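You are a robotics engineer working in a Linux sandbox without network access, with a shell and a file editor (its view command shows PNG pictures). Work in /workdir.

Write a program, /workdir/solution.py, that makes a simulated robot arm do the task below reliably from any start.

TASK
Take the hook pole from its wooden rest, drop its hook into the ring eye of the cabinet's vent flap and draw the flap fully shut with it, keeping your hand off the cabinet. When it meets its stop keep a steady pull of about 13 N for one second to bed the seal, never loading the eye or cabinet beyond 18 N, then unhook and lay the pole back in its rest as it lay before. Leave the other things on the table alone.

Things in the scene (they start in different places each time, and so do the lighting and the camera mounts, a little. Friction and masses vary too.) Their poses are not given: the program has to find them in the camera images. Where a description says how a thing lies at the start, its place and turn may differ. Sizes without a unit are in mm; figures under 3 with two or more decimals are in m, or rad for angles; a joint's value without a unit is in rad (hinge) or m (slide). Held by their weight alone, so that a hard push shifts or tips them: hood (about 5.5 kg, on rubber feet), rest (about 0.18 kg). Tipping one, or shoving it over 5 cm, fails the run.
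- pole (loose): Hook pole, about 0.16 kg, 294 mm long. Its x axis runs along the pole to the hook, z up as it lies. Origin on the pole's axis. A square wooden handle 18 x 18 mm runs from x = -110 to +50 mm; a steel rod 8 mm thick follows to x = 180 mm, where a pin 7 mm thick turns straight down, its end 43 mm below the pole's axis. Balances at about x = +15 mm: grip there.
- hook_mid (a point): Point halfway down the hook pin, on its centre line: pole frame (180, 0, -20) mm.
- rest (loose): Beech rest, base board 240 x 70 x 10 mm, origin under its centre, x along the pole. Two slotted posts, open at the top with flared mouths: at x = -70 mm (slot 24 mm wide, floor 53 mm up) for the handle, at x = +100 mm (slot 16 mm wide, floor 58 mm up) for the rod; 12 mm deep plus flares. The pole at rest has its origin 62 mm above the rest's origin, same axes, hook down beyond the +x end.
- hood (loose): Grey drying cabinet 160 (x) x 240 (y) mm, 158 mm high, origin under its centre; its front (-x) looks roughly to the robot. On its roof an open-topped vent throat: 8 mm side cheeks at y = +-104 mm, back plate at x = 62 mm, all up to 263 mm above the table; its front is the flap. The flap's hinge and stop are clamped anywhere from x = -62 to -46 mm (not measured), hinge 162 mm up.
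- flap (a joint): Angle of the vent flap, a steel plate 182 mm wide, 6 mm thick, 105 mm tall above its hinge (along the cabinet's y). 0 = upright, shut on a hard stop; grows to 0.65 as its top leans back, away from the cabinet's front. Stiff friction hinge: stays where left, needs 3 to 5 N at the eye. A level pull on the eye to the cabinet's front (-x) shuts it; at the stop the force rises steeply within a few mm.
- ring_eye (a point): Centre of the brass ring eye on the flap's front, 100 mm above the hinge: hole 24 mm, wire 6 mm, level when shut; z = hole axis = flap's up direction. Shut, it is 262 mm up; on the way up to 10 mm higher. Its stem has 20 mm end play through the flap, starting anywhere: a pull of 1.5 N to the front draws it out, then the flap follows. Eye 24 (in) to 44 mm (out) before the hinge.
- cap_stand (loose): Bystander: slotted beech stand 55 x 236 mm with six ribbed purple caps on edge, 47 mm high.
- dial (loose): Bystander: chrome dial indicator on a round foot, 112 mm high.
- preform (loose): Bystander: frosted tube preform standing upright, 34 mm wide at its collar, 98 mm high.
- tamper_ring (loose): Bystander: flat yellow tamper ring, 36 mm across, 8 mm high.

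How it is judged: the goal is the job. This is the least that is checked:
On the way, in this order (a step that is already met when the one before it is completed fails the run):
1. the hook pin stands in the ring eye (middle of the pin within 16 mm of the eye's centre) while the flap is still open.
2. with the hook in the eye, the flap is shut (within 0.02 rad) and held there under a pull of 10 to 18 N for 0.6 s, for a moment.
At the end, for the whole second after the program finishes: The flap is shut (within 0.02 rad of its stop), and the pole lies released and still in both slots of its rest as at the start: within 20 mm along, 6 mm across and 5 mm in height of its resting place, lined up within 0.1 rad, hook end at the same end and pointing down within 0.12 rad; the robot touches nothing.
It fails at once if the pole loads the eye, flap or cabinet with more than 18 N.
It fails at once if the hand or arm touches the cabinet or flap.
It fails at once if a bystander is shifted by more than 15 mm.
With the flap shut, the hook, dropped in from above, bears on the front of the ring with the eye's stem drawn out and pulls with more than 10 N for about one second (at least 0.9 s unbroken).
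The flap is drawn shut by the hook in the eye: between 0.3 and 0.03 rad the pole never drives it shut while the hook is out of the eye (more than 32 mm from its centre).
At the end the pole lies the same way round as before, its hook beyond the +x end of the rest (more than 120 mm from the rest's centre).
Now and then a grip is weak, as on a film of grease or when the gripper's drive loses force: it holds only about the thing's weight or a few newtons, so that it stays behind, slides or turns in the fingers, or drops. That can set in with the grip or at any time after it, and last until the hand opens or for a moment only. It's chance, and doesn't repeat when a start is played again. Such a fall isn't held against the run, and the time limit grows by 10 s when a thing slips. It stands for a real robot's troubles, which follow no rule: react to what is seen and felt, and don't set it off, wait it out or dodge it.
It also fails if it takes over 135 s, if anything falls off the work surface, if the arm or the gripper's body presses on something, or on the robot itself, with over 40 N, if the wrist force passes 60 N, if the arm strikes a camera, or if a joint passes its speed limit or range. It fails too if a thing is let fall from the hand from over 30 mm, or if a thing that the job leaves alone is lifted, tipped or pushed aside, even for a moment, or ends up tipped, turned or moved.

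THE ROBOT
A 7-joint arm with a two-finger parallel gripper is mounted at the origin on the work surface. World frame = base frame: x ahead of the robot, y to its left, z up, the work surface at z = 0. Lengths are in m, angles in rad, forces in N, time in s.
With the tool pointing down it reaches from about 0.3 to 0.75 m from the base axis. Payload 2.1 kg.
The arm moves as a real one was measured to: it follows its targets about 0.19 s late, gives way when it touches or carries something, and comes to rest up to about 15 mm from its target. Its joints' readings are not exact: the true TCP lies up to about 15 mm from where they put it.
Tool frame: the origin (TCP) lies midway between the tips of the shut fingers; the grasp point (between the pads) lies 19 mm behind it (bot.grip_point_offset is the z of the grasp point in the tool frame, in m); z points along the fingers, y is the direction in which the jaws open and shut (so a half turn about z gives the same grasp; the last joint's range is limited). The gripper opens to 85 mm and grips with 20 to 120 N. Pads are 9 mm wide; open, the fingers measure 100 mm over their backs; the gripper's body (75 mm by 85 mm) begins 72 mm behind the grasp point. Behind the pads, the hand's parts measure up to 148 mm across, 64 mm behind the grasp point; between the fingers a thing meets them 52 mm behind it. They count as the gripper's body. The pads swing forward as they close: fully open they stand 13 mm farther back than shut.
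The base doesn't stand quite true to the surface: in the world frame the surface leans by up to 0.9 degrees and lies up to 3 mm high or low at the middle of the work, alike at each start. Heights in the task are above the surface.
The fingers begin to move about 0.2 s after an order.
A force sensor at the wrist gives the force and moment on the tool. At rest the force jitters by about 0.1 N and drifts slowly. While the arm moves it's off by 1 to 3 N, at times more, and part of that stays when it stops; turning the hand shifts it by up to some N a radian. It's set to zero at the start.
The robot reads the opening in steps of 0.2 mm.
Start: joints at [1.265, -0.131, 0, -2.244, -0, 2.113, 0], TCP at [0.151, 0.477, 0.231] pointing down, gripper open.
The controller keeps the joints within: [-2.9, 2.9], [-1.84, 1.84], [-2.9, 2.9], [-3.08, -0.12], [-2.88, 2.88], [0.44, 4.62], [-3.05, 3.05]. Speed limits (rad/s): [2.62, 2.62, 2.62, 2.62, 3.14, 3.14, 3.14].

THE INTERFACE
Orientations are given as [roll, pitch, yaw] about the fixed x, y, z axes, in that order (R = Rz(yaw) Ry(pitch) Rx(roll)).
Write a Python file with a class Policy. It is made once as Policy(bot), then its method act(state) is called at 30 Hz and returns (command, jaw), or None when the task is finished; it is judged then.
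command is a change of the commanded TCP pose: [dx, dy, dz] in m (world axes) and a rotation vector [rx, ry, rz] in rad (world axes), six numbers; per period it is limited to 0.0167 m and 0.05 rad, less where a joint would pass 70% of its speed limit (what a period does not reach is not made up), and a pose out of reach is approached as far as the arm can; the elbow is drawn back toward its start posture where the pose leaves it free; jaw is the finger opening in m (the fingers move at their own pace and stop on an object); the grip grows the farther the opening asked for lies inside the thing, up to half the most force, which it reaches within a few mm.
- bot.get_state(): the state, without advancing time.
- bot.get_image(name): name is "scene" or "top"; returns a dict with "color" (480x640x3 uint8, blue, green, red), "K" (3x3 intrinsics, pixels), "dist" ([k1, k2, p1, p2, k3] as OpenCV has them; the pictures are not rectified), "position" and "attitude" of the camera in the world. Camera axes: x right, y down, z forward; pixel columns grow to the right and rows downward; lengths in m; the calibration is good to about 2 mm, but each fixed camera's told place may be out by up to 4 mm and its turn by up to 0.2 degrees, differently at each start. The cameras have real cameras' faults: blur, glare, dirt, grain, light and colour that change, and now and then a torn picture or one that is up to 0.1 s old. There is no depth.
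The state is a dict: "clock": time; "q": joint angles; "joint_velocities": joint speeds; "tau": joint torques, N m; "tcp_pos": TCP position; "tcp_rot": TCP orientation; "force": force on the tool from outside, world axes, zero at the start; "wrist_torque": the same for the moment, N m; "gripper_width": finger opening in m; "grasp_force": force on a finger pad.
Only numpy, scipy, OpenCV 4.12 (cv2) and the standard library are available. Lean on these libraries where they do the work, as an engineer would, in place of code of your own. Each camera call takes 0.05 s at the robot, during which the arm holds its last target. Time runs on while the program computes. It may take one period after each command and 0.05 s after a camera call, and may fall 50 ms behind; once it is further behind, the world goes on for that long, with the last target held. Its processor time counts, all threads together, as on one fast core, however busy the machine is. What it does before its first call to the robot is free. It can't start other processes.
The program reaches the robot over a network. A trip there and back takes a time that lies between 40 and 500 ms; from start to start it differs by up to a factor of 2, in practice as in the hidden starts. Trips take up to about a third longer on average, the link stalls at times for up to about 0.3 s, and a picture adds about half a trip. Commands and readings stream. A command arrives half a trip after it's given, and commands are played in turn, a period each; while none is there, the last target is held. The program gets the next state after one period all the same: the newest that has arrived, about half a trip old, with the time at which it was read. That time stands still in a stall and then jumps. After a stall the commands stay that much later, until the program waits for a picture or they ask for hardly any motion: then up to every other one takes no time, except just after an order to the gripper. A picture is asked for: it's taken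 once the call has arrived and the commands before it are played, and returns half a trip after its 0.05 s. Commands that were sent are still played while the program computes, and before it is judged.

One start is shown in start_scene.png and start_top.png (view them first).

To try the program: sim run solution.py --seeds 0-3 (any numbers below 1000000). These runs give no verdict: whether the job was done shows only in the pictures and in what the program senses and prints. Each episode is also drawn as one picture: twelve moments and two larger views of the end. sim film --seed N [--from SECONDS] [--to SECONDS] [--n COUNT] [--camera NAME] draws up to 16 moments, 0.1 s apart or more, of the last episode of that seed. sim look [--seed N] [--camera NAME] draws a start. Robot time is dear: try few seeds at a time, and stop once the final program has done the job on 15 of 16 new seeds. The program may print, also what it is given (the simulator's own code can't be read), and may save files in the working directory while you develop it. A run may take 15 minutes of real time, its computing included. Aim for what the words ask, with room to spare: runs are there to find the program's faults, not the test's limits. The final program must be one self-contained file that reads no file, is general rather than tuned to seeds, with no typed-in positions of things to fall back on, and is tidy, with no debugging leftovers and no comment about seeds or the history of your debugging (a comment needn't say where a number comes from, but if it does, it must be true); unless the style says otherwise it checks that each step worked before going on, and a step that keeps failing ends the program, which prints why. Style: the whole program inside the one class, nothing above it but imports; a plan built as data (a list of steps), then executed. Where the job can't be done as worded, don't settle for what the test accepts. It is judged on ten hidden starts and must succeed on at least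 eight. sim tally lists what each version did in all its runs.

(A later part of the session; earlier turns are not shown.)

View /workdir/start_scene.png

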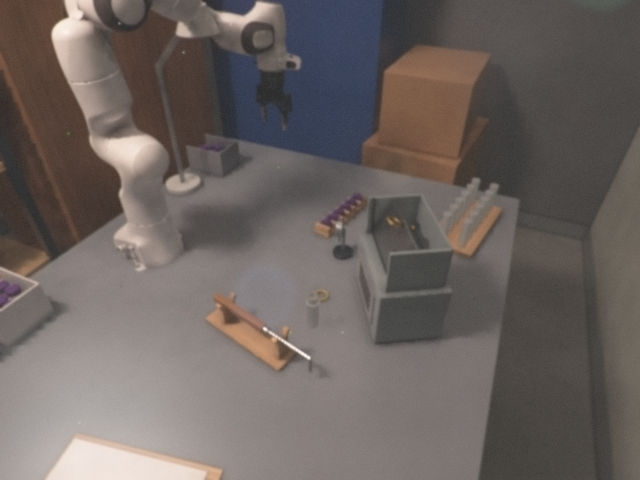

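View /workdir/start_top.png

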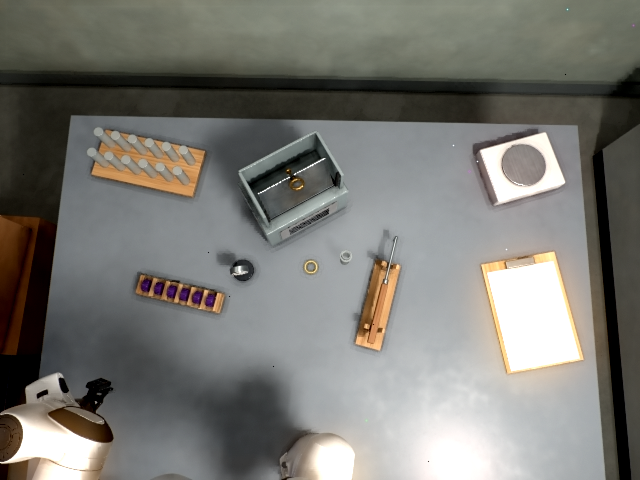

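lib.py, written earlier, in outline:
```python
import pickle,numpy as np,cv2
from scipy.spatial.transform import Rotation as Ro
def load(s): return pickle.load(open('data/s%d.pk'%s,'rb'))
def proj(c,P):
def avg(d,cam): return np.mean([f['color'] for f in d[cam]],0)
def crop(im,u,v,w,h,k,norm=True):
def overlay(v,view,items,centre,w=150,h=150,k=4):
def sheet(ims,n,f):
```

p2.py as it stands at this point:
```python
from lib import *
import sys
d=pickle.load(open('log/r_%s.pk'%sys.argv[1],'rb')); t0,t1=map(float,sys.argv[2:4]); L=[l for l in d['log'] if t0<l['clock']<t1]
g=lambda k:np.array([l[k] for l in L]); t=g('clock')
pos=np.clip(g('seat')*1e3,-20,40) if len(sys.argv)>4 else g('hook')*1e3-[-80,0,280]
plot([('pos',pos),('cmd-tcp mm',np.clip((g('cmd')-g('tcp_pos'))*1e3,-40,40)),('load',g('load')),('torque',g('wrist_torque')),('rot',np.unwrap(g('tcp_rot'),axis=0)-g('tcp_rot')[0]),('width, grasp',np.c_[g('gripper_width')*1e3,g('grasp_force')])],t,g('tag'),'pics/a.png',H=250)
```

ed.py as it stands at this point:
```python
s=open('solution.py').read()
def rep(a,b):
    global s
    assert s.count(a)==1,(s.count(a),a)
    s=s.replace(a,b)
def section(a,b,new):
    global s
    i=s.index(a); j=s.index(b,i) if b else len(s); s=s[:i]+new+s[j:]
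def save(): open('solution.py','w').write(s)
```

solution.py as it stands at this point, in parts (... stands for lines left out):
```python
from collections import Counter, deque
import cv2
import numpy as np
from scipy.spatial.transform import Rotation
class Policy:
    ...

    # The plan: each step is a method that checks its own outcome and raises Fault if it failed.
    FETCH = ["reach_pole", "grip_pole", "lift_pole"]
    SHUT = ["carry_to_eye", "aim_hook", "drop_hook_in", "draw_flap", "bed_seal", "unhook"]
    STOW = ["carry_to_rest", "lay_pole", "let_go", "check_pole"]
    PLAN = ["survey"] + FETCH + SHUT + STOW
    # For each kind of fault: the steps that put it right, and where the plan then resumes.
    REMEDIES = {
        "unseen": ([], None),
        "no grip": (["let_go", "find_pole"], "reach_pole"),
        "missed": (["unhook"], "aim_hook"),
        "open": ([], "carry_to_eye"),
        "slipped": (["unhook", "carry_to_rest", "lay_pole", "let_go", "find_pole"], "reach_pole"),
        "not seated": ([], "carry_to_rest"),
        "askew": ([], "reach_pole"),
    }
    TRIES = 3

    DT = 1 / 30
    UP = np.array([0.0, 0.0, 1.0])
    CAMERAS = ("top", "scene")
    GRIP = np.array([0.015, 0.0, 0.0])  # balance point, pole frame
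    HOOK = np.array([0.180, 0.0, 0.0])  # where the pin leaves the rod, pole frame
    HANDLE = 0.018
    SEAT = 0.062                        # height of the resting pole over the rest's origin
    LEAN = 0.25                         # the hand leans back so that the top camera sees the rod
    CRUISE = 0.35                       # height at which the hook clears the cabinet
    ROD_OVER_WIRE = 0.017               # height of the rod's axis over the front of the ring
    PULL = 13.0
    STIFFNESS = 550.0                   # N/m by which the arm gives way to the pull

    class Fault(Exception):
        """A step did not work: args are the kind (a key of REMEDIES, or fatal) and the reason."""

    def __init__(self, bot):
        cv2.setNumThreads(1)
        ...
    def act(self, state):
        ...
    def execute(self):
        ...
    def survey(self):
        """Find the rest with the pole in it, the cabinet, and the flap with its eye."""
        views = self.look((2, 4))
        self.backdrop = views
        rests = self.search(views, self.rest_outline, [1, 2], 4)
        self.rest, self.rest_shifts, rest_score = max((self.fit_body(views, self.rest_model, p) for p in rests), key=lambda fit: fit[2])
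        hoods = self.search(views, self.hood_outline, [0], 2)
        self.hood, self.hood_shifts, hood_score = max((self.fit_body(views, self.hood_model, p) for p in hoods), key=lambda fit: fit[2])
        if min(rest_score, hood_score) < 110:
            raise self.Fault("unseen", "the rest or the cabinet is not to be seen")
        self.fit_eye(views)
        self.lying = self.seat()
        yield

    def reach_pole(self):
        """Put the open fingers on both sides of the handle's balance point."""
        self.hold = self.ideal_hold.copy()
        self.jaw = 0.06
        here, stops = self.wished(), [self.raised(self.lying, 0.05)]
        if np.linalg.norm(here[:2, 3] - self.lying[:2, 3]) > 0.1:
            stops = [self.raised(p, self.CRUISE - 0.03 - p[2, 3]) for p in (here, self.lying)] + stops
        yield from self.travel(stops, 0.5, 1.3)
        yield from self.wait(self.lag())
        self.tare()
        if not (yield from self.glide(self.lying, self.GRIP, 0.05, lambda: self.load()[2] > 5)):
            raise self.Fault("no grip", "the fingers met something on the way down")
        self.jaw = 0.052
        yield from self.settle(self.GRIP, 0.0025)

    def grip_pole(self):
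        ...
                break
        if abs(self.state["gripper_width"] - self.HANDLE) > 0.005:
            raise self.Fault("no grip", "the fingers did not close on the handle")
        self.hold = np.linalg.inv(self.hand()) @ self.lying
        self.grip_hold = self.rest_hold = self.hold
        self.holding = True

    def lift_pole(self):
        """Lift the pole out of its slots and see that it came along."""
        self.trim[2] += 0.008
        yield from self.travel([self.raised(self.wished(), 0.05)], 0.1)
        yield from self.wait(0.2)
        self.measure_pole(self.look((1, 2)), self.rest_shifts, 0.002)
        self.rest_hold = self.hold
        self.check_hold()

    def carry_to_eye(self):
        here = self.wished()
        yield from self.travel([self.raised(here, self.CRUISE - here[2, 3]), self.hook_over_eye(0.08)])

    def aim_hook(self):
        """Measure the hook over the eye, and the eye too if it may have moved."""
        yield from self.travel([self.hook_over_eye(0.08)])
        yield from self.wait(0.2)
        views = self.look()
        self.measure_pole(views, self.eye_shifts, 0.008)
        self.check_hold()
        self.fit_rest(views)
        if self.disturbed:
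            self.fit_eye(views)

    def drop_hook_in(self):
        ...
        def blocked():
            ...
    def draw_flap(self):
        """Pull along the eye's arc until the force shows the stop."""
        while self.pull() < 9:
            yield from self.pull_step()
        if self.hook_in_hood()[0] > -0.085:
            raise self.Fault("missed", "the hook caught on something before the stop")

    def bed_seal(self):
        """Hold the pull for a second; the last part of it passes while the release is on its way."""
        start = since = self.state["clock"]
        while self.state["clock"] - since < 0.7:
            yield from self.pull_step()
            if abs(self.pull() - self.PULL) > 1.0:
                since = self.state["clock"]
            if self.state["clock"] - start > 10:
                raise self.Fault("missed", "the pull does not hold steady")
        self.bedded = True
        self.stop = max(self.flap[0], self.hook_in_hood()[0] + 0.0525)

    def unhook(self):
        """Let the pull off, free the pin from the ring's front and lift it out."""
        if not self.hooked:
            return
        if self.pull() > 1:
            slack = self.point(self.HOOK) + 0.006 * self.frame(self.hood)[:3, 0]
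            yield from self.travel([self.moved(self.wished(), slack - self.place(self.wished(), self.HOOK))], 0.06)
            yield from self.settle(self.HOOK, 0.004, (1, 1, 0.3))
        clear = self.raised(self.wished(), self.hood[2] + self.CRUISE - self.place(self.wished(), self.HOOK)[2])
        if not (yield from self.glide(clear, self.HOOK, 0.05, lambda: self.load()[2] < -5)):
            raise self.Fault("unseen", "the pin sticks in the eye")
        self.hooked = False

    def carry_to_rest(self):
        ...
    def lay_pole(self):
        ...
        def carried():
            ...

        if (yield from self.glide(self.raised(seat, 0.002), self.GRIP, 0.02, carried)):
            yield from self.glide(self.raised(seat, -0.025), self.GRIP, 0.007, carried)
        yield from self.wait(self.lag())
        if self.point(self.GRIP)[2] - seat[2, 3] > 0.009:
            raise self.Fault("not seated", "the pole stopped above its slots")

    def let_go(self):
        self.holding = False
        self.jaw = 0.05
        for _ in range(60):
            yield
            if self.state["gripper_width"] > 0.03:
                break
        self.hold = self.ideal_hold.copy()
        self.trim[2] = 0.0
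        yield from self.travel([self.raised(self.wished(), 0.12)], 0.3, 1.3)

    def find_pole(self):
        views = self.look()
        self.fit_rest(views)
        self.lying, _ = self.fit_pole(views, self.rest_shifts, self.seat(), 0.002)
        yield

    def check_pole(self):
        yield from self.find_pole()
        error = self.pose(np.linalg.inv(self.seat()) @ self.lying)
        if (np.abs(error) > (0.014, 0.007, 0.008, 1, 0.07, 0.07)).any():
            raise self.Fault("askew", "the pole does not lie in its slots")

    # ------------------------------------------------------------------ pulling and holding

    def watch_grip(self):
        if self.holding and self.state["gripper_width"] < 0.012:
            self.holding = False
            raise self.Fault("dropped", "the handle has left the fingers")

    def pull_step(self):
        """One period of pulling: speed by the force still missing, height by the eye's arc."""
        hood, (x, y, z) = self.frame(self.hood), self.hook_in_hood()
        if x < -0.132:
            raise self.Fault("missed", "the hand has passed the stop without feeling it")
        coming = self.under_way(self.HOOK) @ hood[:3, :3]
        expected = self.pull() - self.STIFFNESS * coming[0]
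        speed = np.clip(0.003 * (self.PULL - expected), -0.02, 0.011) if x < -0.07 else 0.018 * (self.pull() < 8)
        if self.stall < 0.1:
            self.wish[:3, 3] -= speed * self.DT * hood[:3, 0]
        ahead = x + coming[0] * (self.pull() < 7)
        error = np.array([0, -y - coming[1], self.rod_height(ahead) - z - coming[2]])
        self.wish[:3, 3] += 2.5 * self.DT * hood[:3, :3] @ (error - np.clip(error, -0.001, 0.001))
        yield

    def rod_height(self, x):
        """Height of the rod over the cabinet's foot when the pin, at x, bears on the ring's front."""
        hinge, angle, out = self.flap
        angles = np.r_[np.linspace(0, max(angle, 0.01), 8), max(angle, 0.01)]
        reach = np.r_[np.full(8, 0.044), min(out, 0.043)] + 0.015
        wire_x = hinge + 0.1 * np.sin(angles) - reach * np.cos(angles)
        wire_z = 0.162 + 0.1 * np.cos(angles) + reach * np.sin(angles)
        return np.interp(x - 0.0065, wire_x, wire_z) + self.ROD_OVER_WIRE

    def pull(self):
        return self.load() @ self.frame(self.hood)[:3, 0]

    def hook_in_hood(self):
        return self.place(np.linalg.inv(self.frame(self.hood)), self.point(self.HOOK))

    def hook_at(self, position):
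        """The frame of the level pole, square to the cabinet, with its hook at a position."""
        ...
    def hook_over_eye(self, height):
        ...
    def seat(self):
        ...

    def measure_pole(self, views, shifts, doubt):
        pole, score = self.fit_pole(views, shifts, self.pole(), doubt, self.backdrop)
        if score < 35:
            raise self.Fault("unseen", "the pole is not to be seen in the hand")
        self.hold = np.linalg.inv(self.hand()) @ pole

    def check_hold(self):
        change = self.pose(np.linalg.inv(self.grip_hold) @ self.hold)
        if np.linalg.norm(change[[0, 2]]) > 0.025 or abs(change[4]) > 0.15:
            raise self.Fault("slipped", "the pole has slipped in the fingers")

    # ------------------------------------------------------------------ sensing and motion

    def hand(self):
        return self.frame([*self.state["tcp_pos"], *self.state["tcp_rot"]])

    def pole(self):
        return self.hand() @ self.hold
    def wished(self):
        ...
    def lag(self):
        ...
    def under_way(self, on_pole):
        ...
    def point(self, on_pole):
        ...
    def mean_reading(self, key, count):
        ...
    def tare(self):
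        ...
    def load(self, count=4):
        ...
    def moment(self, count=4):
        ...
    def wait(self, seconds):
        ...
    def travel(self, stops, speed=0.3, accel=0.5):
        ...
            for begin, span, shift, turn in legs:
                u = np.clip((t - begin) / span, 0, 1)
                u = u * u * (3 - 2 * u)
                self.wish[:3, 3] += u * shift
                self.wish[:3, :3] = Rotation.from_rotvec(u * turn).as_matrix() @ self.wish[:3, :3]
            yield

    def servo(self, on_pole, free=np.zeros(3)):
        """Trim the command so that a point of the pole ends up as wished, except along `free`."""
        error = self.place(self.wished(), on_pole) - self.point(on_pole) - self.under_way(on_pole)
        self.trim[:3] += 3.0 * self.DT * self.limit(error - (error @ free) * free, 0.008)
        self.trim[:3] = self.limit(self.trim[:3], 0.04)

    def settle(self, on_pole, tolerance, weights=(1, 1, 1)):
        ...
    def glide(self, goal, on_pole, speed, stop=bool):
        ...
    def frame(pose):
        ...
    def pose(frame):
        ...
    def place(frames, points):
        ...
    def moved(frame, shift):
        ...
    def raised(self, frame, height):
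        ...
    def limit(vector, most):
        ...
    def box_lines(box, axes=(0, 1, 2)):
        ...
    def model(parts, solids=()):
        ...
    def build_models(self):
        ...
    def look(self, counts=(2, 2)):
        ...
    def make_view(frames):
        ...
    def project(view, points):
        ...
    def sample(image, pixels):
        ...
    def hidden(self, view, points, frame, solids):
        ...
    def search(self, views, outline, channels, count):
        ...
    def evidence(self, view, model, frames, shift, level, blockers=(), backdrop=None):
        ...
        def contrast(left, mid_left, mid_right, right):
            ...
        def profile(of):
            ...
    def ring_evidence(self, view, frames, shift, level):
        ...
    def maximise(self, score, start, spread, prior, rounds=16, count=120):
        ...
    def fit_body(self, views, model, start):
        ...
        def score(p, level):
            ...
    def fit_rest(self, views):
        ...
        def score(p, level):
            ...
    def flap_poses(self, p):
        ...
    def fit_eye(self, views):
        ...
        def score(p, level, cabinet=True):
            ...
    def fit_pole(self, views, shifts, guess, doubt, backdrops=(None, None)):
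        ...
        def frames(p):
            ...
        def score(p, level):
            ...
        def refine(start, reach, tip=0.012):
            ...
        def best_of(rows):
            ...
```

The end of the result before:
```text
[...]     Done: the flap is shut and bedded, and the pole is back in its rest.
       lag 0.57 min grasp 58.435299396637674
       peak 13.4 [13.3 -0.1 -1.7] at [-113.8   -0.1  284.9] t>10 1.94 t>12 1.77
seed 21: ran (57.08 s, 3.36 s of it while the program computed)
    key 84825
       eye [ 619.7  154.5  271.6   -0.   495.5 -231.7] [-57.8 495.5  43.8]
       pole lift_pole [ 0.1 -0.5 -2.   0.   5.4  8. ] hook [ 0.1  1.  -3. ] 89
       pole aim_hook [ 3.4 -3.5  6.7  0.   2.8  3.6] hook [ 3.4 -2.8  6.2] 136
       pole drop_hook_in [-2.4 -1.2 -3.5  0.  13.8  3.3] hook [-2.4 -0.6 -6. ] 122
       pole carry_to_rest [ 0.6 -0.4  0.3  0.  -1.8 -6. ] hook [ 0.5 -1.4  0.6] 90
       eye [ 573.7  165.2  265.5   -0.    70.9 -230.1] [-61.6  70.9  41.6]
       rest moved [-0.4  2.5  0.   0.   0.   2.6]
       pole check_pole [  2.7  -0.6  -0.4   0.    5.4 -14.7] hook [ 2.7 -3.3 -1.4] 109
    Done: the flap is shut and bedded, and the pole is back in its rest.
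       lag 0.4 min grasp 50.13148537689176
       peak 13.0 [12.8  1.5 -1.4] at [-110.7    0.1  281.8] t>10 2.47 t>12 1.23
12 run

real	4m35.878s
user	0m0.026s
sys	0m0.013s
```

```bash
cd /workdir; cat > p4.py <<'E'
from lib import *
import sys
ims=[]
for key in sys.argv[1:]:
    d=pickle.load(open('log/r_%s.pk'%key,'rb')); A=d['log']
    L=[l for l in A if l['tag'] in('draw_flap','bed_seal','unhook')][2:]
    g=lambda k:np.array([l[k] for l in L])
    plot([(key,np.c_[g('load'),(g('hook')[:,2]-.282)*1e3].clip(-8,18))],g('clock'),g('tag'),'pics/t.png',W=630,H=260); ims.append(cv2.imread('pics/t.png'))
    w=[(round(l['clock'],2),l['tag'],round(l['grasp_force'],1),round(l['gripper_width']*1e3,1)) for l in A if l['holding'] and l['grasp_force']<55]
    lay=[l for l in A if l['tag'] in('lay_pole','let_go')][-110:]
    print(key,w[:12],len(w),'lay peak',np.max([l['load'] for l in lay],0).round(1),'z',round([l['seat'][2] for l in lay if l['holding']][-1]*1e3,1))
sheet(ims,3,'pics/a.png')
E
python3 p4.py $(grep key out.txt | awk '{print $2}'); grep drawn out.txt | head -3
```

View /workdir/pics/a.png

```bash
cd /workdir; sim film --seed 16 --from 30 --to 50 --n 12; ls -t pics | head -3
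```

```text
39483 [] 0 lay peak [0.7 0.8 2. ] z 1.2
55395 [(13.23, 'lift_pole', 45.2, 16.6)] 1 lay peak [0.2 0.6 3.2] z 1.0
41712 [(17.33, 'lift_pole', 30.5, 16.9), (17.37, 'lift_pole', 14.5, 17.5), (17.43, 'lift_pole', 11.4, 17.7), (17.47, 'lift_pole', 11.1, 17.7), (17.51, 'lift_pole', 11.0, 17.7), (17.54, 'lift_pole', 11.0, 17.7), (17.57, 'lift_pole', 11.0, 17.7), (17.61, 'lift_pole', 11.0, 17.7), (17.64, 'lift_pole', 11.0, 17.7), (17.68, 'lift_pole', 11.0, 17.7), (17.69, 'lift_pole', 11.0, 17.7), (17.73, 'lift_pole', 10.9, 17.7)] 17 lay peak [0.3 1.  4.5] z 1.0
72858 [] 0 lay peak [0.6 0.3 3.1] z 0.3
29707 [] 0 lay peak [0.8 0.6 3.4] z 0.3
79273 [] 0 lay peak [0.7 1.  3.2] z -0.7
41828 [] 0 lay peak [0.3 0.3 3.1] z 0.5
69372 [] 0 lay peak [0.7 0.8 4.2] z -3.8
25785 [] 0 lay peak [0.6 0.5 2.9] z 0.2
26443 [] 0 lay peak [0.5 0.8 2.9] z 0.2
14232 [] 0 lay peak [0.5 0.7 2.7] z 0.1
84825 [(16.91, 'lift_pole', 50.1, 16.6)] 1 lay peak [0.4 0.9 3.1] z -1.7
seed 10 drawn, picture: /workdir/pics/film_35_10.png
seed 11 drawn, picture: /workdir/pics/film_35_11.png
seed 12 drawn, picture: /workdir/pics/film_35_12.png
```

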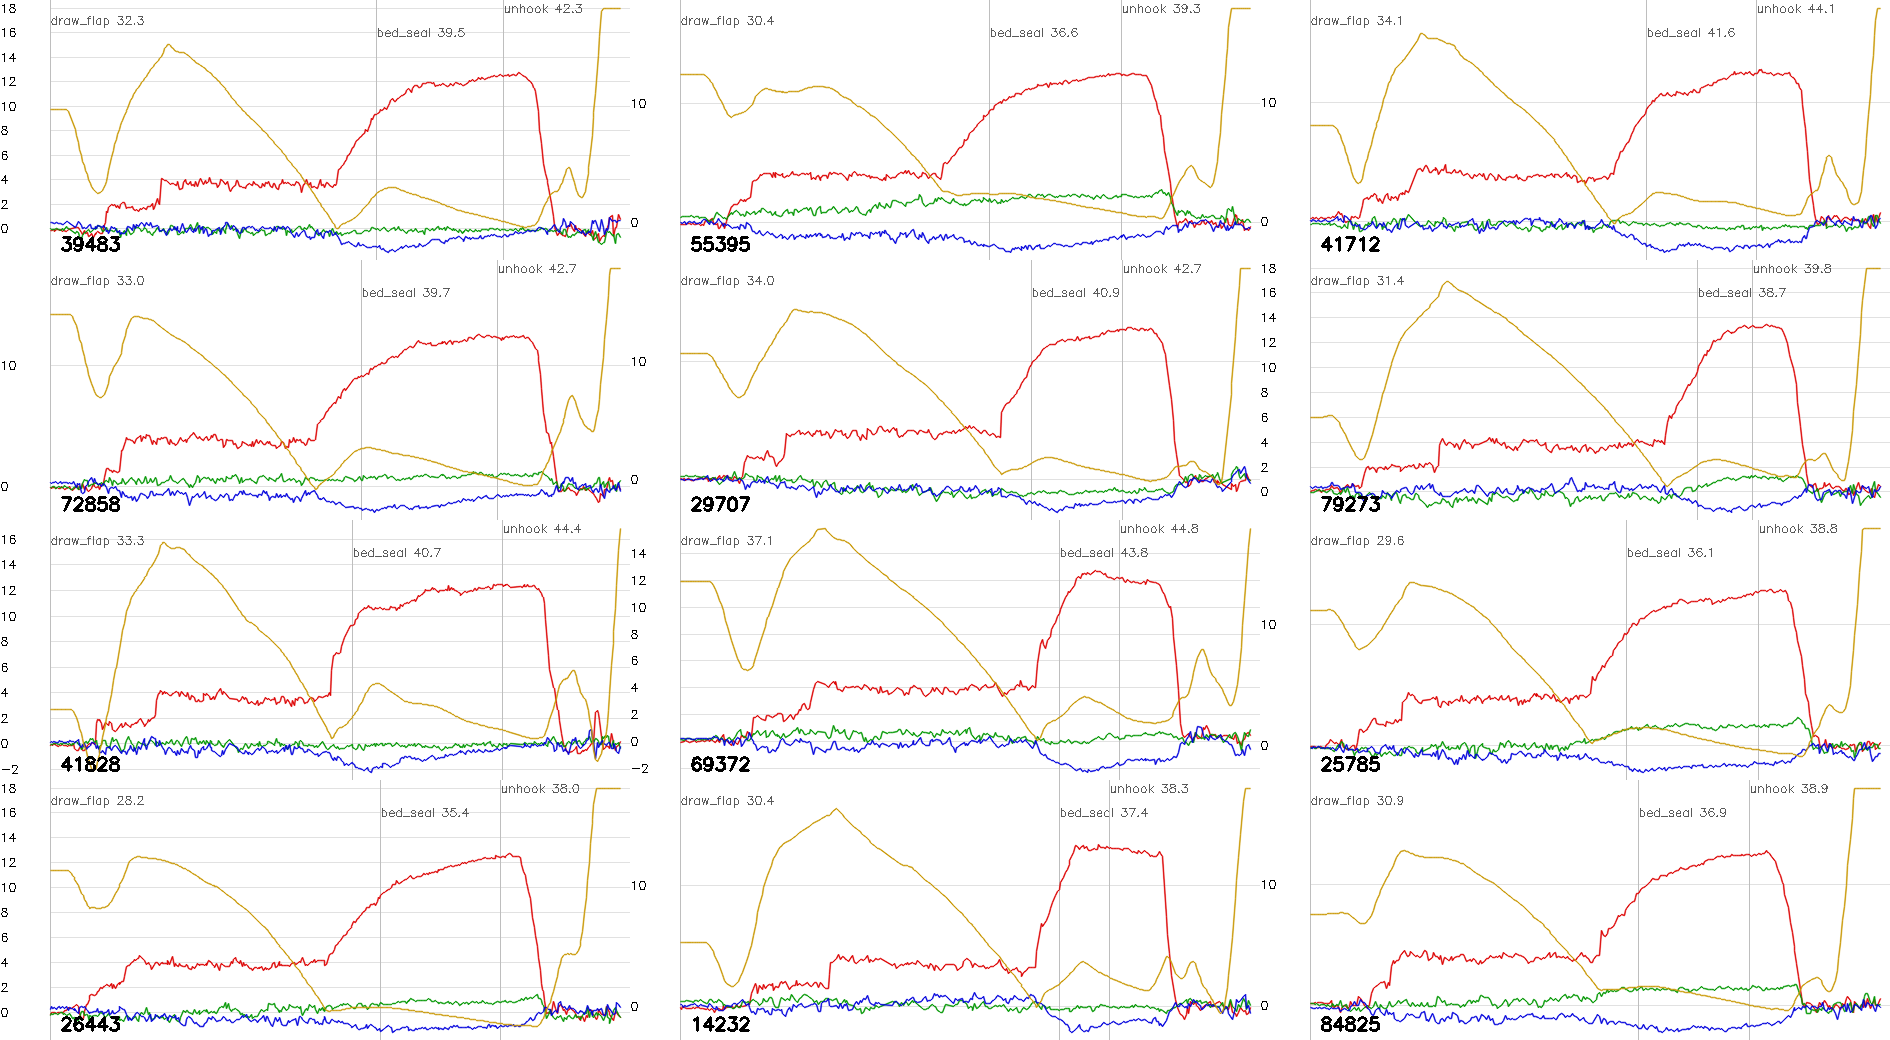

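```text
picture: /workdir/pics/part_0_16.png
part_0_16.png
a.png
t.png
```

View /workdir/pics/part_0_16.png

```bash
cd /workdir; python3 p2.py 41712 13 28 s
```

View /workdir/pics/a.png

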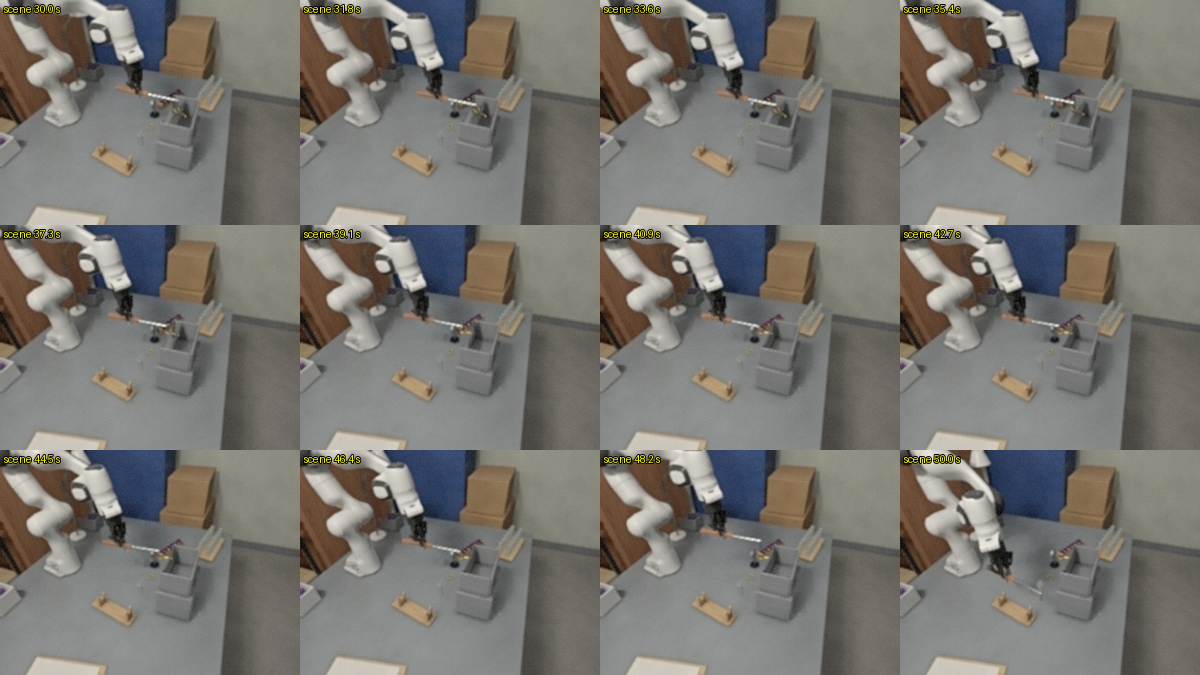

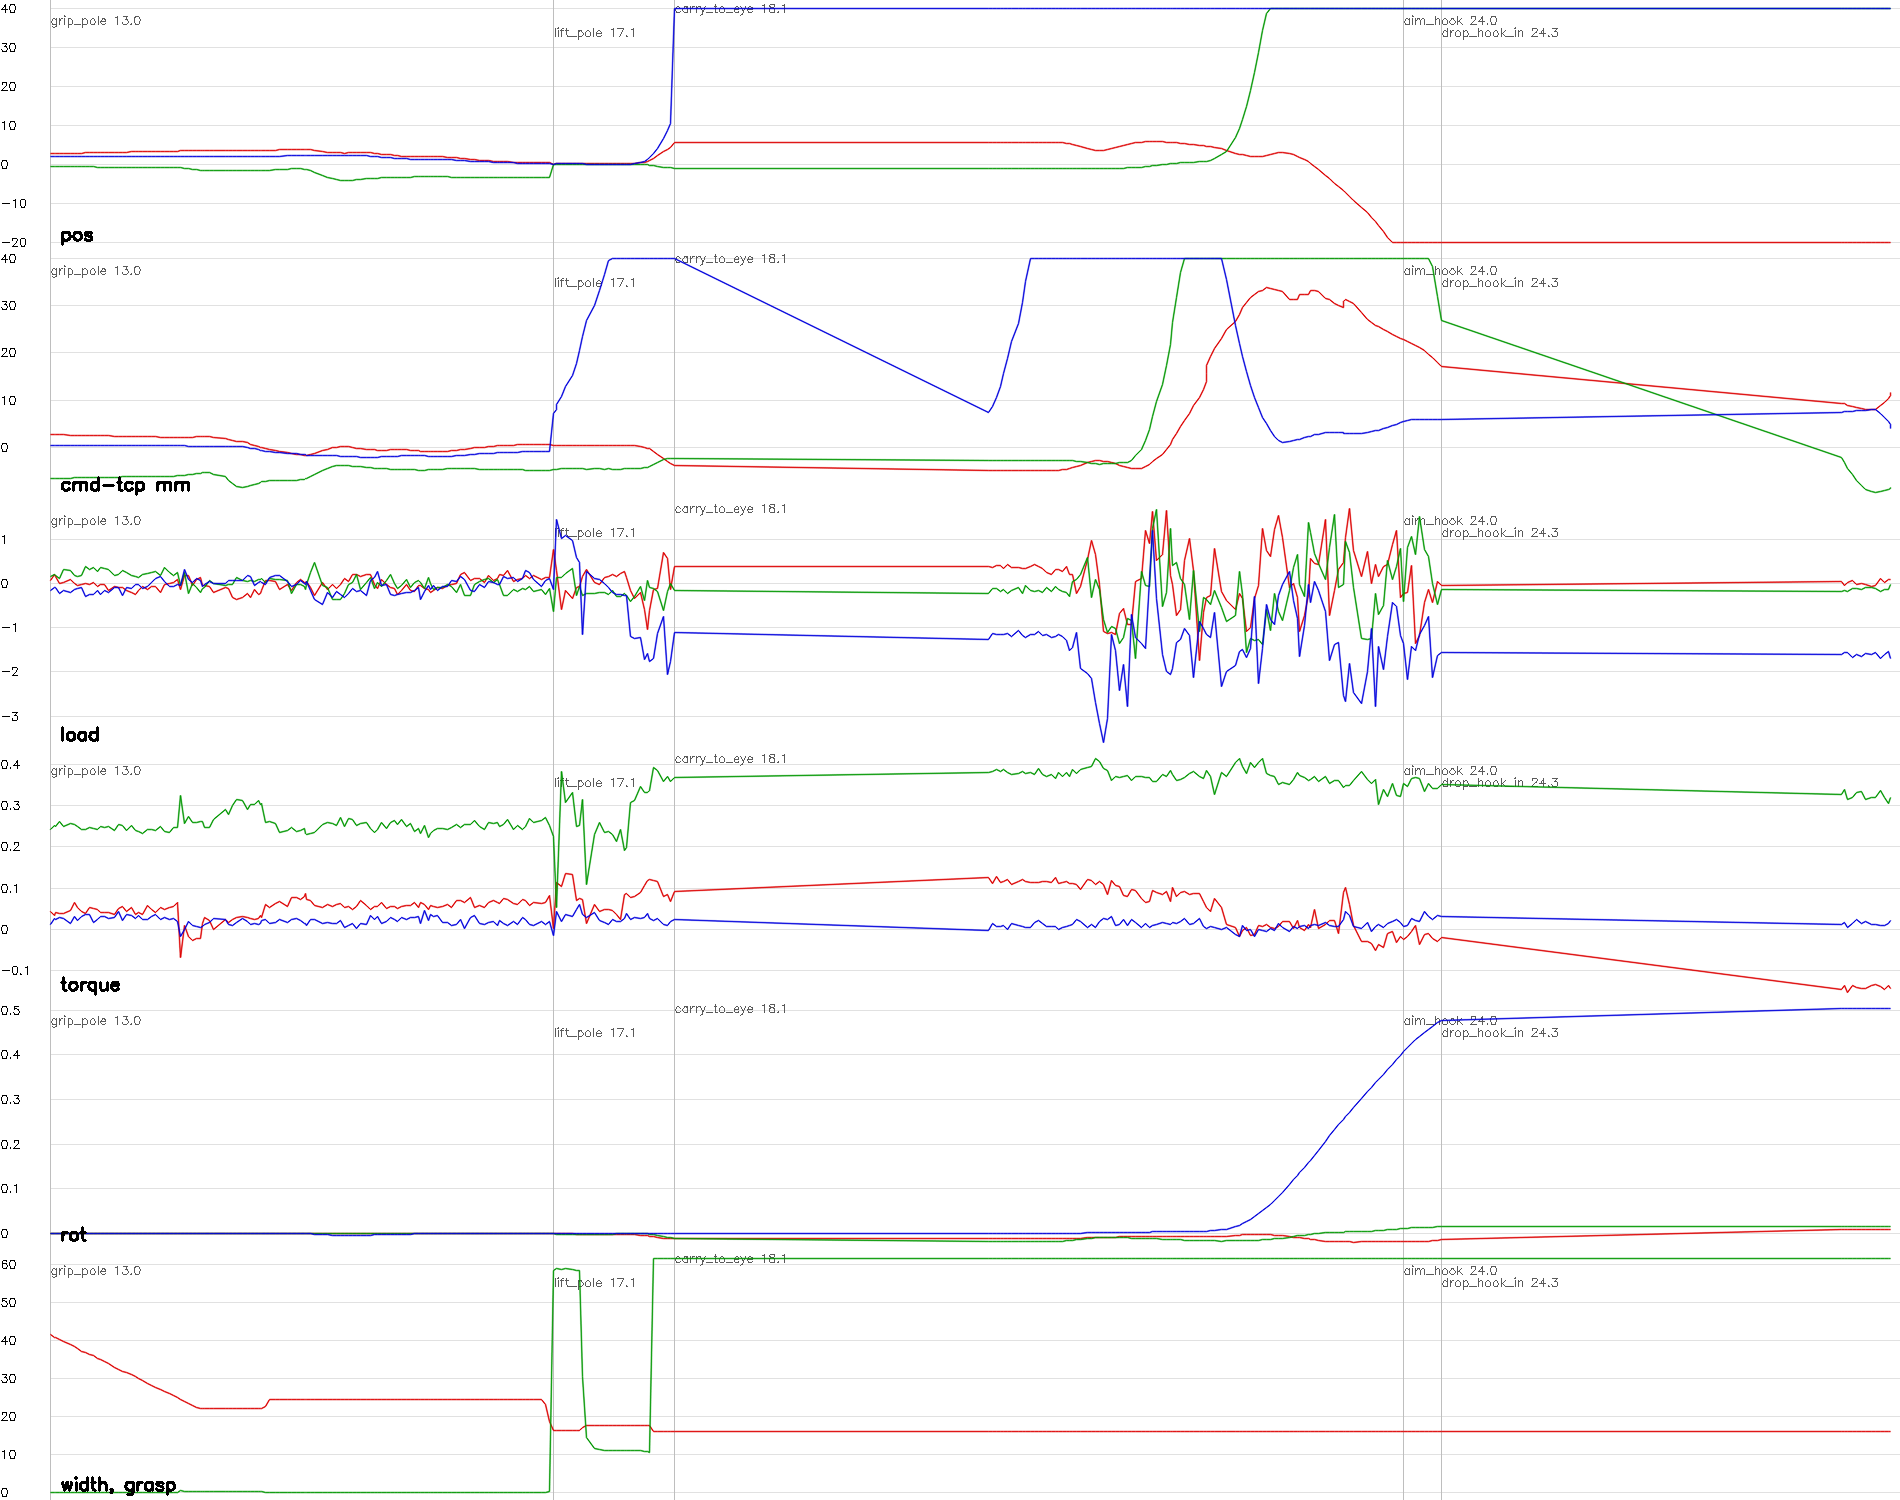

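```bash
cd /workdir; python3 - <<'E'
from ed import *
section("    REMEDIES = {","    TRIES",'''    REMEDIES = {
        "unseen": ([], None),
        "no grip": (["let_go", "find_pole"], "reach_pole"),
        "missed": (["unhook"], "aim_hook"),
        "open": ([], "carry_to_eye"),
        "slipped": (["slide_back", "unhook", "carry_to_rest", "lay_pole", "let_go", "find_pole"], "reach_pole"),
        "not seated": ([], "carry_to_rest"),
        "askew": ([], "reach_pole"),
    }
''')
rep("    CRUISE = 0.35                       # height at which the hook clears the cabinet\n","    CRUISE = 0.42                       # height at which even a drooping pole clears the cabinet\n")
rep("STIFFNESS = 550.0","STIFFNESS = 500.0")
rep("        self.lying = self.seat()\n","        self.hinge, self.lying = self.flap[0], self.seat()\n")
rep("self.CRUISE - 0.03 - p[2, 3]","0.32 - p[2, 3]")
section("    def lift_pole","    def aim_hook",'''    def lift_pole(self):
        """Lift the pole out of its slots and see that it came along."""
        self.trim[2] = 0.008
        yield from self.travel([self.raised(self.lying, 0.05)], 0.1)
        yield from self.wait(0.2)
        self.measure_pole(self.look((1, 2)), self.rest_shifts, 0.002)
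        self.check_hold(self.grip_hold, 0.012)
        self.rest_hold = self.hold

    def carry_to_eye(self):
        yield from self.carry(self.hook_over_eye(0.08))

''')
rep('''        self.check_hold()
        self.fit_rest(views)
''','''        self.fit_rest(views)
        self.check_hold(self.grip_hold, 0.022)
        self.eye_hold = self.hold
''')
rep('''        self.check_hold()
        miss =''','''        self.check_hold(self.eye_hold, 0.012)
        self.eye_hold = self.hold
        miss =''')
rep('''        while self.pull() < 9:
''','''        self.farthest = self.hinge - self.PIN_AT_STOP - 0.008
        while self.pull() < 9:
''')
rep("    PULL = 13.0\n","    PIN_AT_STOP = 0.0525                # how far before the hinge the pin bears on the shut flap's ring\n    PULL = 13.0\n")
rep("        self.stop = max(self.flap[0], self.hook_in_hood()[0] + 0.0525)\n","        self.hinge = max(self.hinge, self.hook_in_hood()[0] + self.PIN_AT_STOP)\n")
section("    def unhook","    def let_go",'''    def slide_back(self):
        """Push a pole that was drawn out of the fingers against the eye, back to its balance point."""
        ahead = self.frame(self.hood)[:3, 0]
        for play in (0.017, 0.0, 0.0):
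            slid = self.hold_change(self.eye_hold)[0] if self.hooked else 0.0
            if slid < (0.018 if play else 0.008):
                return
            hand = self.moved(self.wish, self.state["tcp_pos"] - self.wish[:3, 3] + (slid + play) * ahead)
            yield from self.glide(hand @ self.hold, self.GRIP, 0.035, lambda: self.pull() < -7)
            yield from self.wait(0.2)
            pushed = self.hold
            self.hold = self.hold @ self.frame([-slid / 2, 0, 0, 0, 0, 0])
            self.measure_pole(self.look((1, 2)), self.eye_shifts, 0.008)
            self.rest_hold = self.hold
            if not play and self.hold_change(pushed)[0] > -0.004:
                return

    def unhook(self):
        """Let the pull off, free the pin from the ring's wire and lift it out."""
        if not self.hooked:
            return
        if abs(self.pull()) > 1:
            slack = self.point(self.HOOK) + 0.006 * np.sign(self.pull()) * self.frame(self.hood)[:3, 0]
            yield from self.travel([self.moved(self.wished(), slack - self.place(self.wished(), self.HOOK))], 0.1, 1.0)
            yield from self.settle(self.HOOK, 0.004, (1, 1, 0.3))
        if not (yield from self.glide(self.raised(self.wished(), 0.06), self.HOOK, 0.05, lambda: self.load()[2] < -5)):
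            raise self.Fault("stuck", "the pin sticks in the eye")
        self.hooked = False

    def carry_to_rest(self):
        """Bring the pole over its slots, measure it there, and see that the flap has stayed shut."""
        self.hold = self.grip_hold
        yield from self.carry(self.raised(self.seat(), 0.17))
        yield from self.wait(0.2)
        views = self.look()
        self.hold = self.rest_hold
        self.measure_pole(views, self.rest_shifts, 0.002)
        self.rest_hold = self.hold
        if self.bedded:
            self.fit_eye(views)
            if self.flap[0] + 0.105 * np.sin(self.flap[1]) > self.hinge + 0.015:
                self.bedded = False
                raise self.Fault("open", "the flap stands open")

    def lay_pole(self):
        """Lower the pole into its slots until they carry it.

        The hand makes up for a pole that has tipped in it as far as it can; the slots do the rest.
        """
        tip = self.hold_change(self.ideal_hold)[4]
        pinch = self.frame([0, 0, self.bot.grip_point_offset, 0, 0, 0])
        left = tip - np.clip(tip, -0.7, 0.35)
        self.hold = pinch @ self.frame([0, 0, 0, 0, left, 0]) @ np.linalg.inv(pinch) @ self.hold
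        clear_of_post = max(0.0, -0.042 - np.linalg.inv(self.hold)[0, 3])
        seat = self.seat() @ self.frame([min(clear_of_post, 0.03), 0, 0, 0, 0, 0])
        start = 0.05 + 0.2 * min(abs(tip), 0.4)

        def height():
            return self.point(self.GRIP)[2] - seat[2, 3]

        def carried():
            return self.load()[2] > (1.2 if height() < 0.007 else 9.0 if left else 3.5)

        yield from self.travel([self.raised(seat, start)])
        yield from self.glide(self.raised(seat, start - 0.016), self.GRIP, 0.03)
        yield from self.settle(self.GRIP, 0.002, (0.5, 1, 0.2))
        self.tare()
        if (yield from self.glide(self.raised(seat, 0.002), self.GRIP, 0.02, carried)):
            yield from self.glide(self.raised(seat, -0.025), self.GRIP, 0.007, carried)
        yield from self.wait(self.lag())
        if height() > 0.009:
            raise self.Fault("not seated", "the pole stopped above its slots")

''')
rep("        self.holding = False\n        self.jaw = 0.05","        self.holding = self.hooked = False\n        self.jaw = 0.05")
rep('''        self.lying, _ = self.fit_pole(views, self.rest_shifts, self.seat(), 0.002)
''','''        self.lying, score = self.fit_pole(views, self.rest_shifts, self.seat(), 0.002)
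        if score < 65 or (np.abs(self.lying_error()[1:]) > (0.02, 0.025, 1, 0.3, 0.2)).any():
            raise self.Fault("unseen", "the pole is neither in the hand nor on its rest")
''')
rep('''        error = self.pose(np.linalg.inv(self.seat()) @ self.lying)
        if (np.abs(error) >''','''        if (np.abs(self.lying_error()) >''')
section("    def watch_grip","    def rod_height",'''    def watch_grip(self):
        if self.holding and self.state["gripper_width"] < 0.005:
            self.holding = False
            raise self.Fault("no grip", "the pole has left the fingers")

    def pull_step(self):
        """One period of pulling: speed by the force still missing, height by the eye's arc."""
        if self.state["grasp_force"] < self.FIRM or (self.hook_in_hood()[0] < self.farthest and self.pull() < 7):
            yield from self.check_overrun()
        hood, (x, y, z) = self.frame(self.hood), self.hook_in_hood()
        coming = self.under_way(self.HOOK) @ hood[:3, :3]
        expected = self.pull() - self.STIFFNESS * coming[0]
        speed = np.clip(0.005 * (self.PULL - expected), -0.02, 0.011) if x < -0.07 else 0.018 * (self.pull() < 8)
        if self.stall < 0.1:
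            self.wish[:3, 3] -= speed * self.DT * hood[:3, 0]
        moving = self.pull() < 6.5
        error = np.array([0, -y - coming[1], self.rod_height(x + coming[0] * moving) - z - coming[2]])
        allowed = 0.001 if moving else 0.006
        self.wish[:3, 3] += 2.5 * self.DT * hood[:3, :3] @ (error - np.clip(error, -allowed, allowed))
        yield

    def check_overrun(self):
        """The grip feels weak or the stop is overdue: look whether the pole slides in the fingers."""
        weak = self.state["grasp_force"] < self.FIRM
        self.measure_pole(self.look((1, 2)), self.eye_shifts, 0.008)
        self.check_hold(self.eye_hold, 0.008, weak)
        yield from self.wait(0.15)
        self.farthest -= 0.008
        if self.pull() < 1 or self.farthest < -0.14:
            raise self.Fault("missed", "the hand has passed the stop without feeling it")

''')
rep("    PULL = 13.0\n","    FIRM = 25.0                         # least pad force of a sound grip\n    PULL = 13.0\n")
section("    def check_hold","    # ------------------------------------------------------------------ sensing",'''    def hold_change(self, before):
        return self.pose(np.linalg.inv(before) @ self.hold)

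    def check_hold(self, before, tolerance, weak=False):
        change = self.hold_change(before)
        slipped = np.linalg.norm(change[[0, 2]]) > tolerance or abs(change[4]) > 0.15
        if slipped or weak or self.state["grasp_force"] < self.FIRM:
            self.rest_hold = self.hold
            raise self.Fault("slipped", "the pole has slipped in the fingers" if slipped else "the grip is weak")

    def lying_error(self):
        return self.pose(np.linalg.inv(self.seat()) @ self.lying)

''')
rep("    def servo(self",'''    def carry(self, there):
        stops = [there]
        if np.linalg.norm(self.wished()[:2, 3] - there[:2, 3]) > 0.1:
            stops = [self.raised(p, self.CRUISE - p[2, 3]) for p in (self.wished(), there)] + stops
        yield from self.travel(stops)

    def servo(self''')
save()
E
cat > inj_tail.py <<'E'

Dev=Policy
class Policy(Dev):
    """fault injection: a light grip (or a wrong eye) from a given step on"""
    n=0; on=False; used=False; soft=None
    def act(s,st):
        st=dict(st); real=st['grasp_force']; s.real=real
        if s.on and SPOOF and st['gripper_width']>.012: st['grasp_force']=58.
        r=Dev.act(s,st)
        if r is None: return r
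        c,j=r
        if not s.used and s.step==STEP:
            s.n+=1
            if s.n>DELAY*30:
                s.used=True
                if MODE=='eye': s.eye=s.eye+np.r_[s.frame(s.hood)[:3,:3]@OFF,0,0,0]
                else:
                    s.on=True; s.t0=st['clock']; s.tr=[]
                    if SPOOF:
                        g=s.bot.get_state
                        class B:
                            grip_point_offset=s.bot.grip_point_offset; get_image=staticmethod(s.bot.get_image)
                            @staticmethod
                            def get_state():
                                x=dict(g())
                                if s.on and x['gripper_width']>.012: x['grasp_force']=58.
                                return x
                        s.bot=B
                print('INJECT at',round(st['clock'],1))
        if s.on:
            s.tr.append(real)
            if j>.02 or st['clock']>s.t0+DUR: s.on=False; print('   true grip',np.round(s.tr[::20],1))
            elif len(s.tr)>25 and st['gripper_width']<.0165 and real<.01: j=0.
            else: j=JAW
        return c,j
E
mk(){ (cat solution.py dev_tail.py; echo "$2"; cat inj_tail.py) > $1; }
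mk i1.py "MODE='weak';STEP='draw_flap';DELAY=1;DUR=99;JAW=.0179;SPOOF=True"
sim run i1.py --seeds 20
```

```text
seed 20: stopped at 51.33 s: the force at the wrist passed 60 N (51.33 s, 3.54 s of it while the program computed)
  peaks (forces smoothed over 0.04 s; joint_speed as a share of its limit): {'wrist_N': 60.02, 'joint_speed': 0.36}
  printed:
    key 82608
       eye [587.   58.2 263.    0.  420.9 151.7] [-57.9 420.9  29.4]
       pole lift_pole [-0.8  1.2 -0.3 -0.  -1.8  2.6] hook [-0.8  1.7  0. ] 102
       pole aim_hook [ 3.7 -3.7 -0.1 -0.   7.3  3.1] hook [ 3.7 -3.1 -1.4] 148
       rest moved [ 1.3 -0.1  0.   0.   0.   1.3]
       pole drop_hook_in [-1.5  1.6 -1.  -0.  -1.3 -5.3] hook [-1.5  0.6 -0.8] 146
    INJECT at 31.2
       pole draw_flap [ 17.6  -2.2   0.    0.  -16.5  -0.4] hook [17.6 -2.3  3. ] 162
    39.5 s, draw_flap: the pole has slipped in the fingers
       pole carry_to_rest [  36.5   15.6   -3.1   -0.  -228.8   -2.8] hook [31.8 15.1 37.7] 82
seed 20 drawn, picture: /workdir/pics/film_36_20.png
1 run
```

```bash
cd /workdir; sim film --seed 20 --from 39 --to 51.3 --n 16; ls -t pics | head -1
```

```text
picture: /workdir/pics/part_1_20.png
part_1_20.png
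```

View /workdir/pics/part_1_20.png

View /workdir/pics/film_36_20.png

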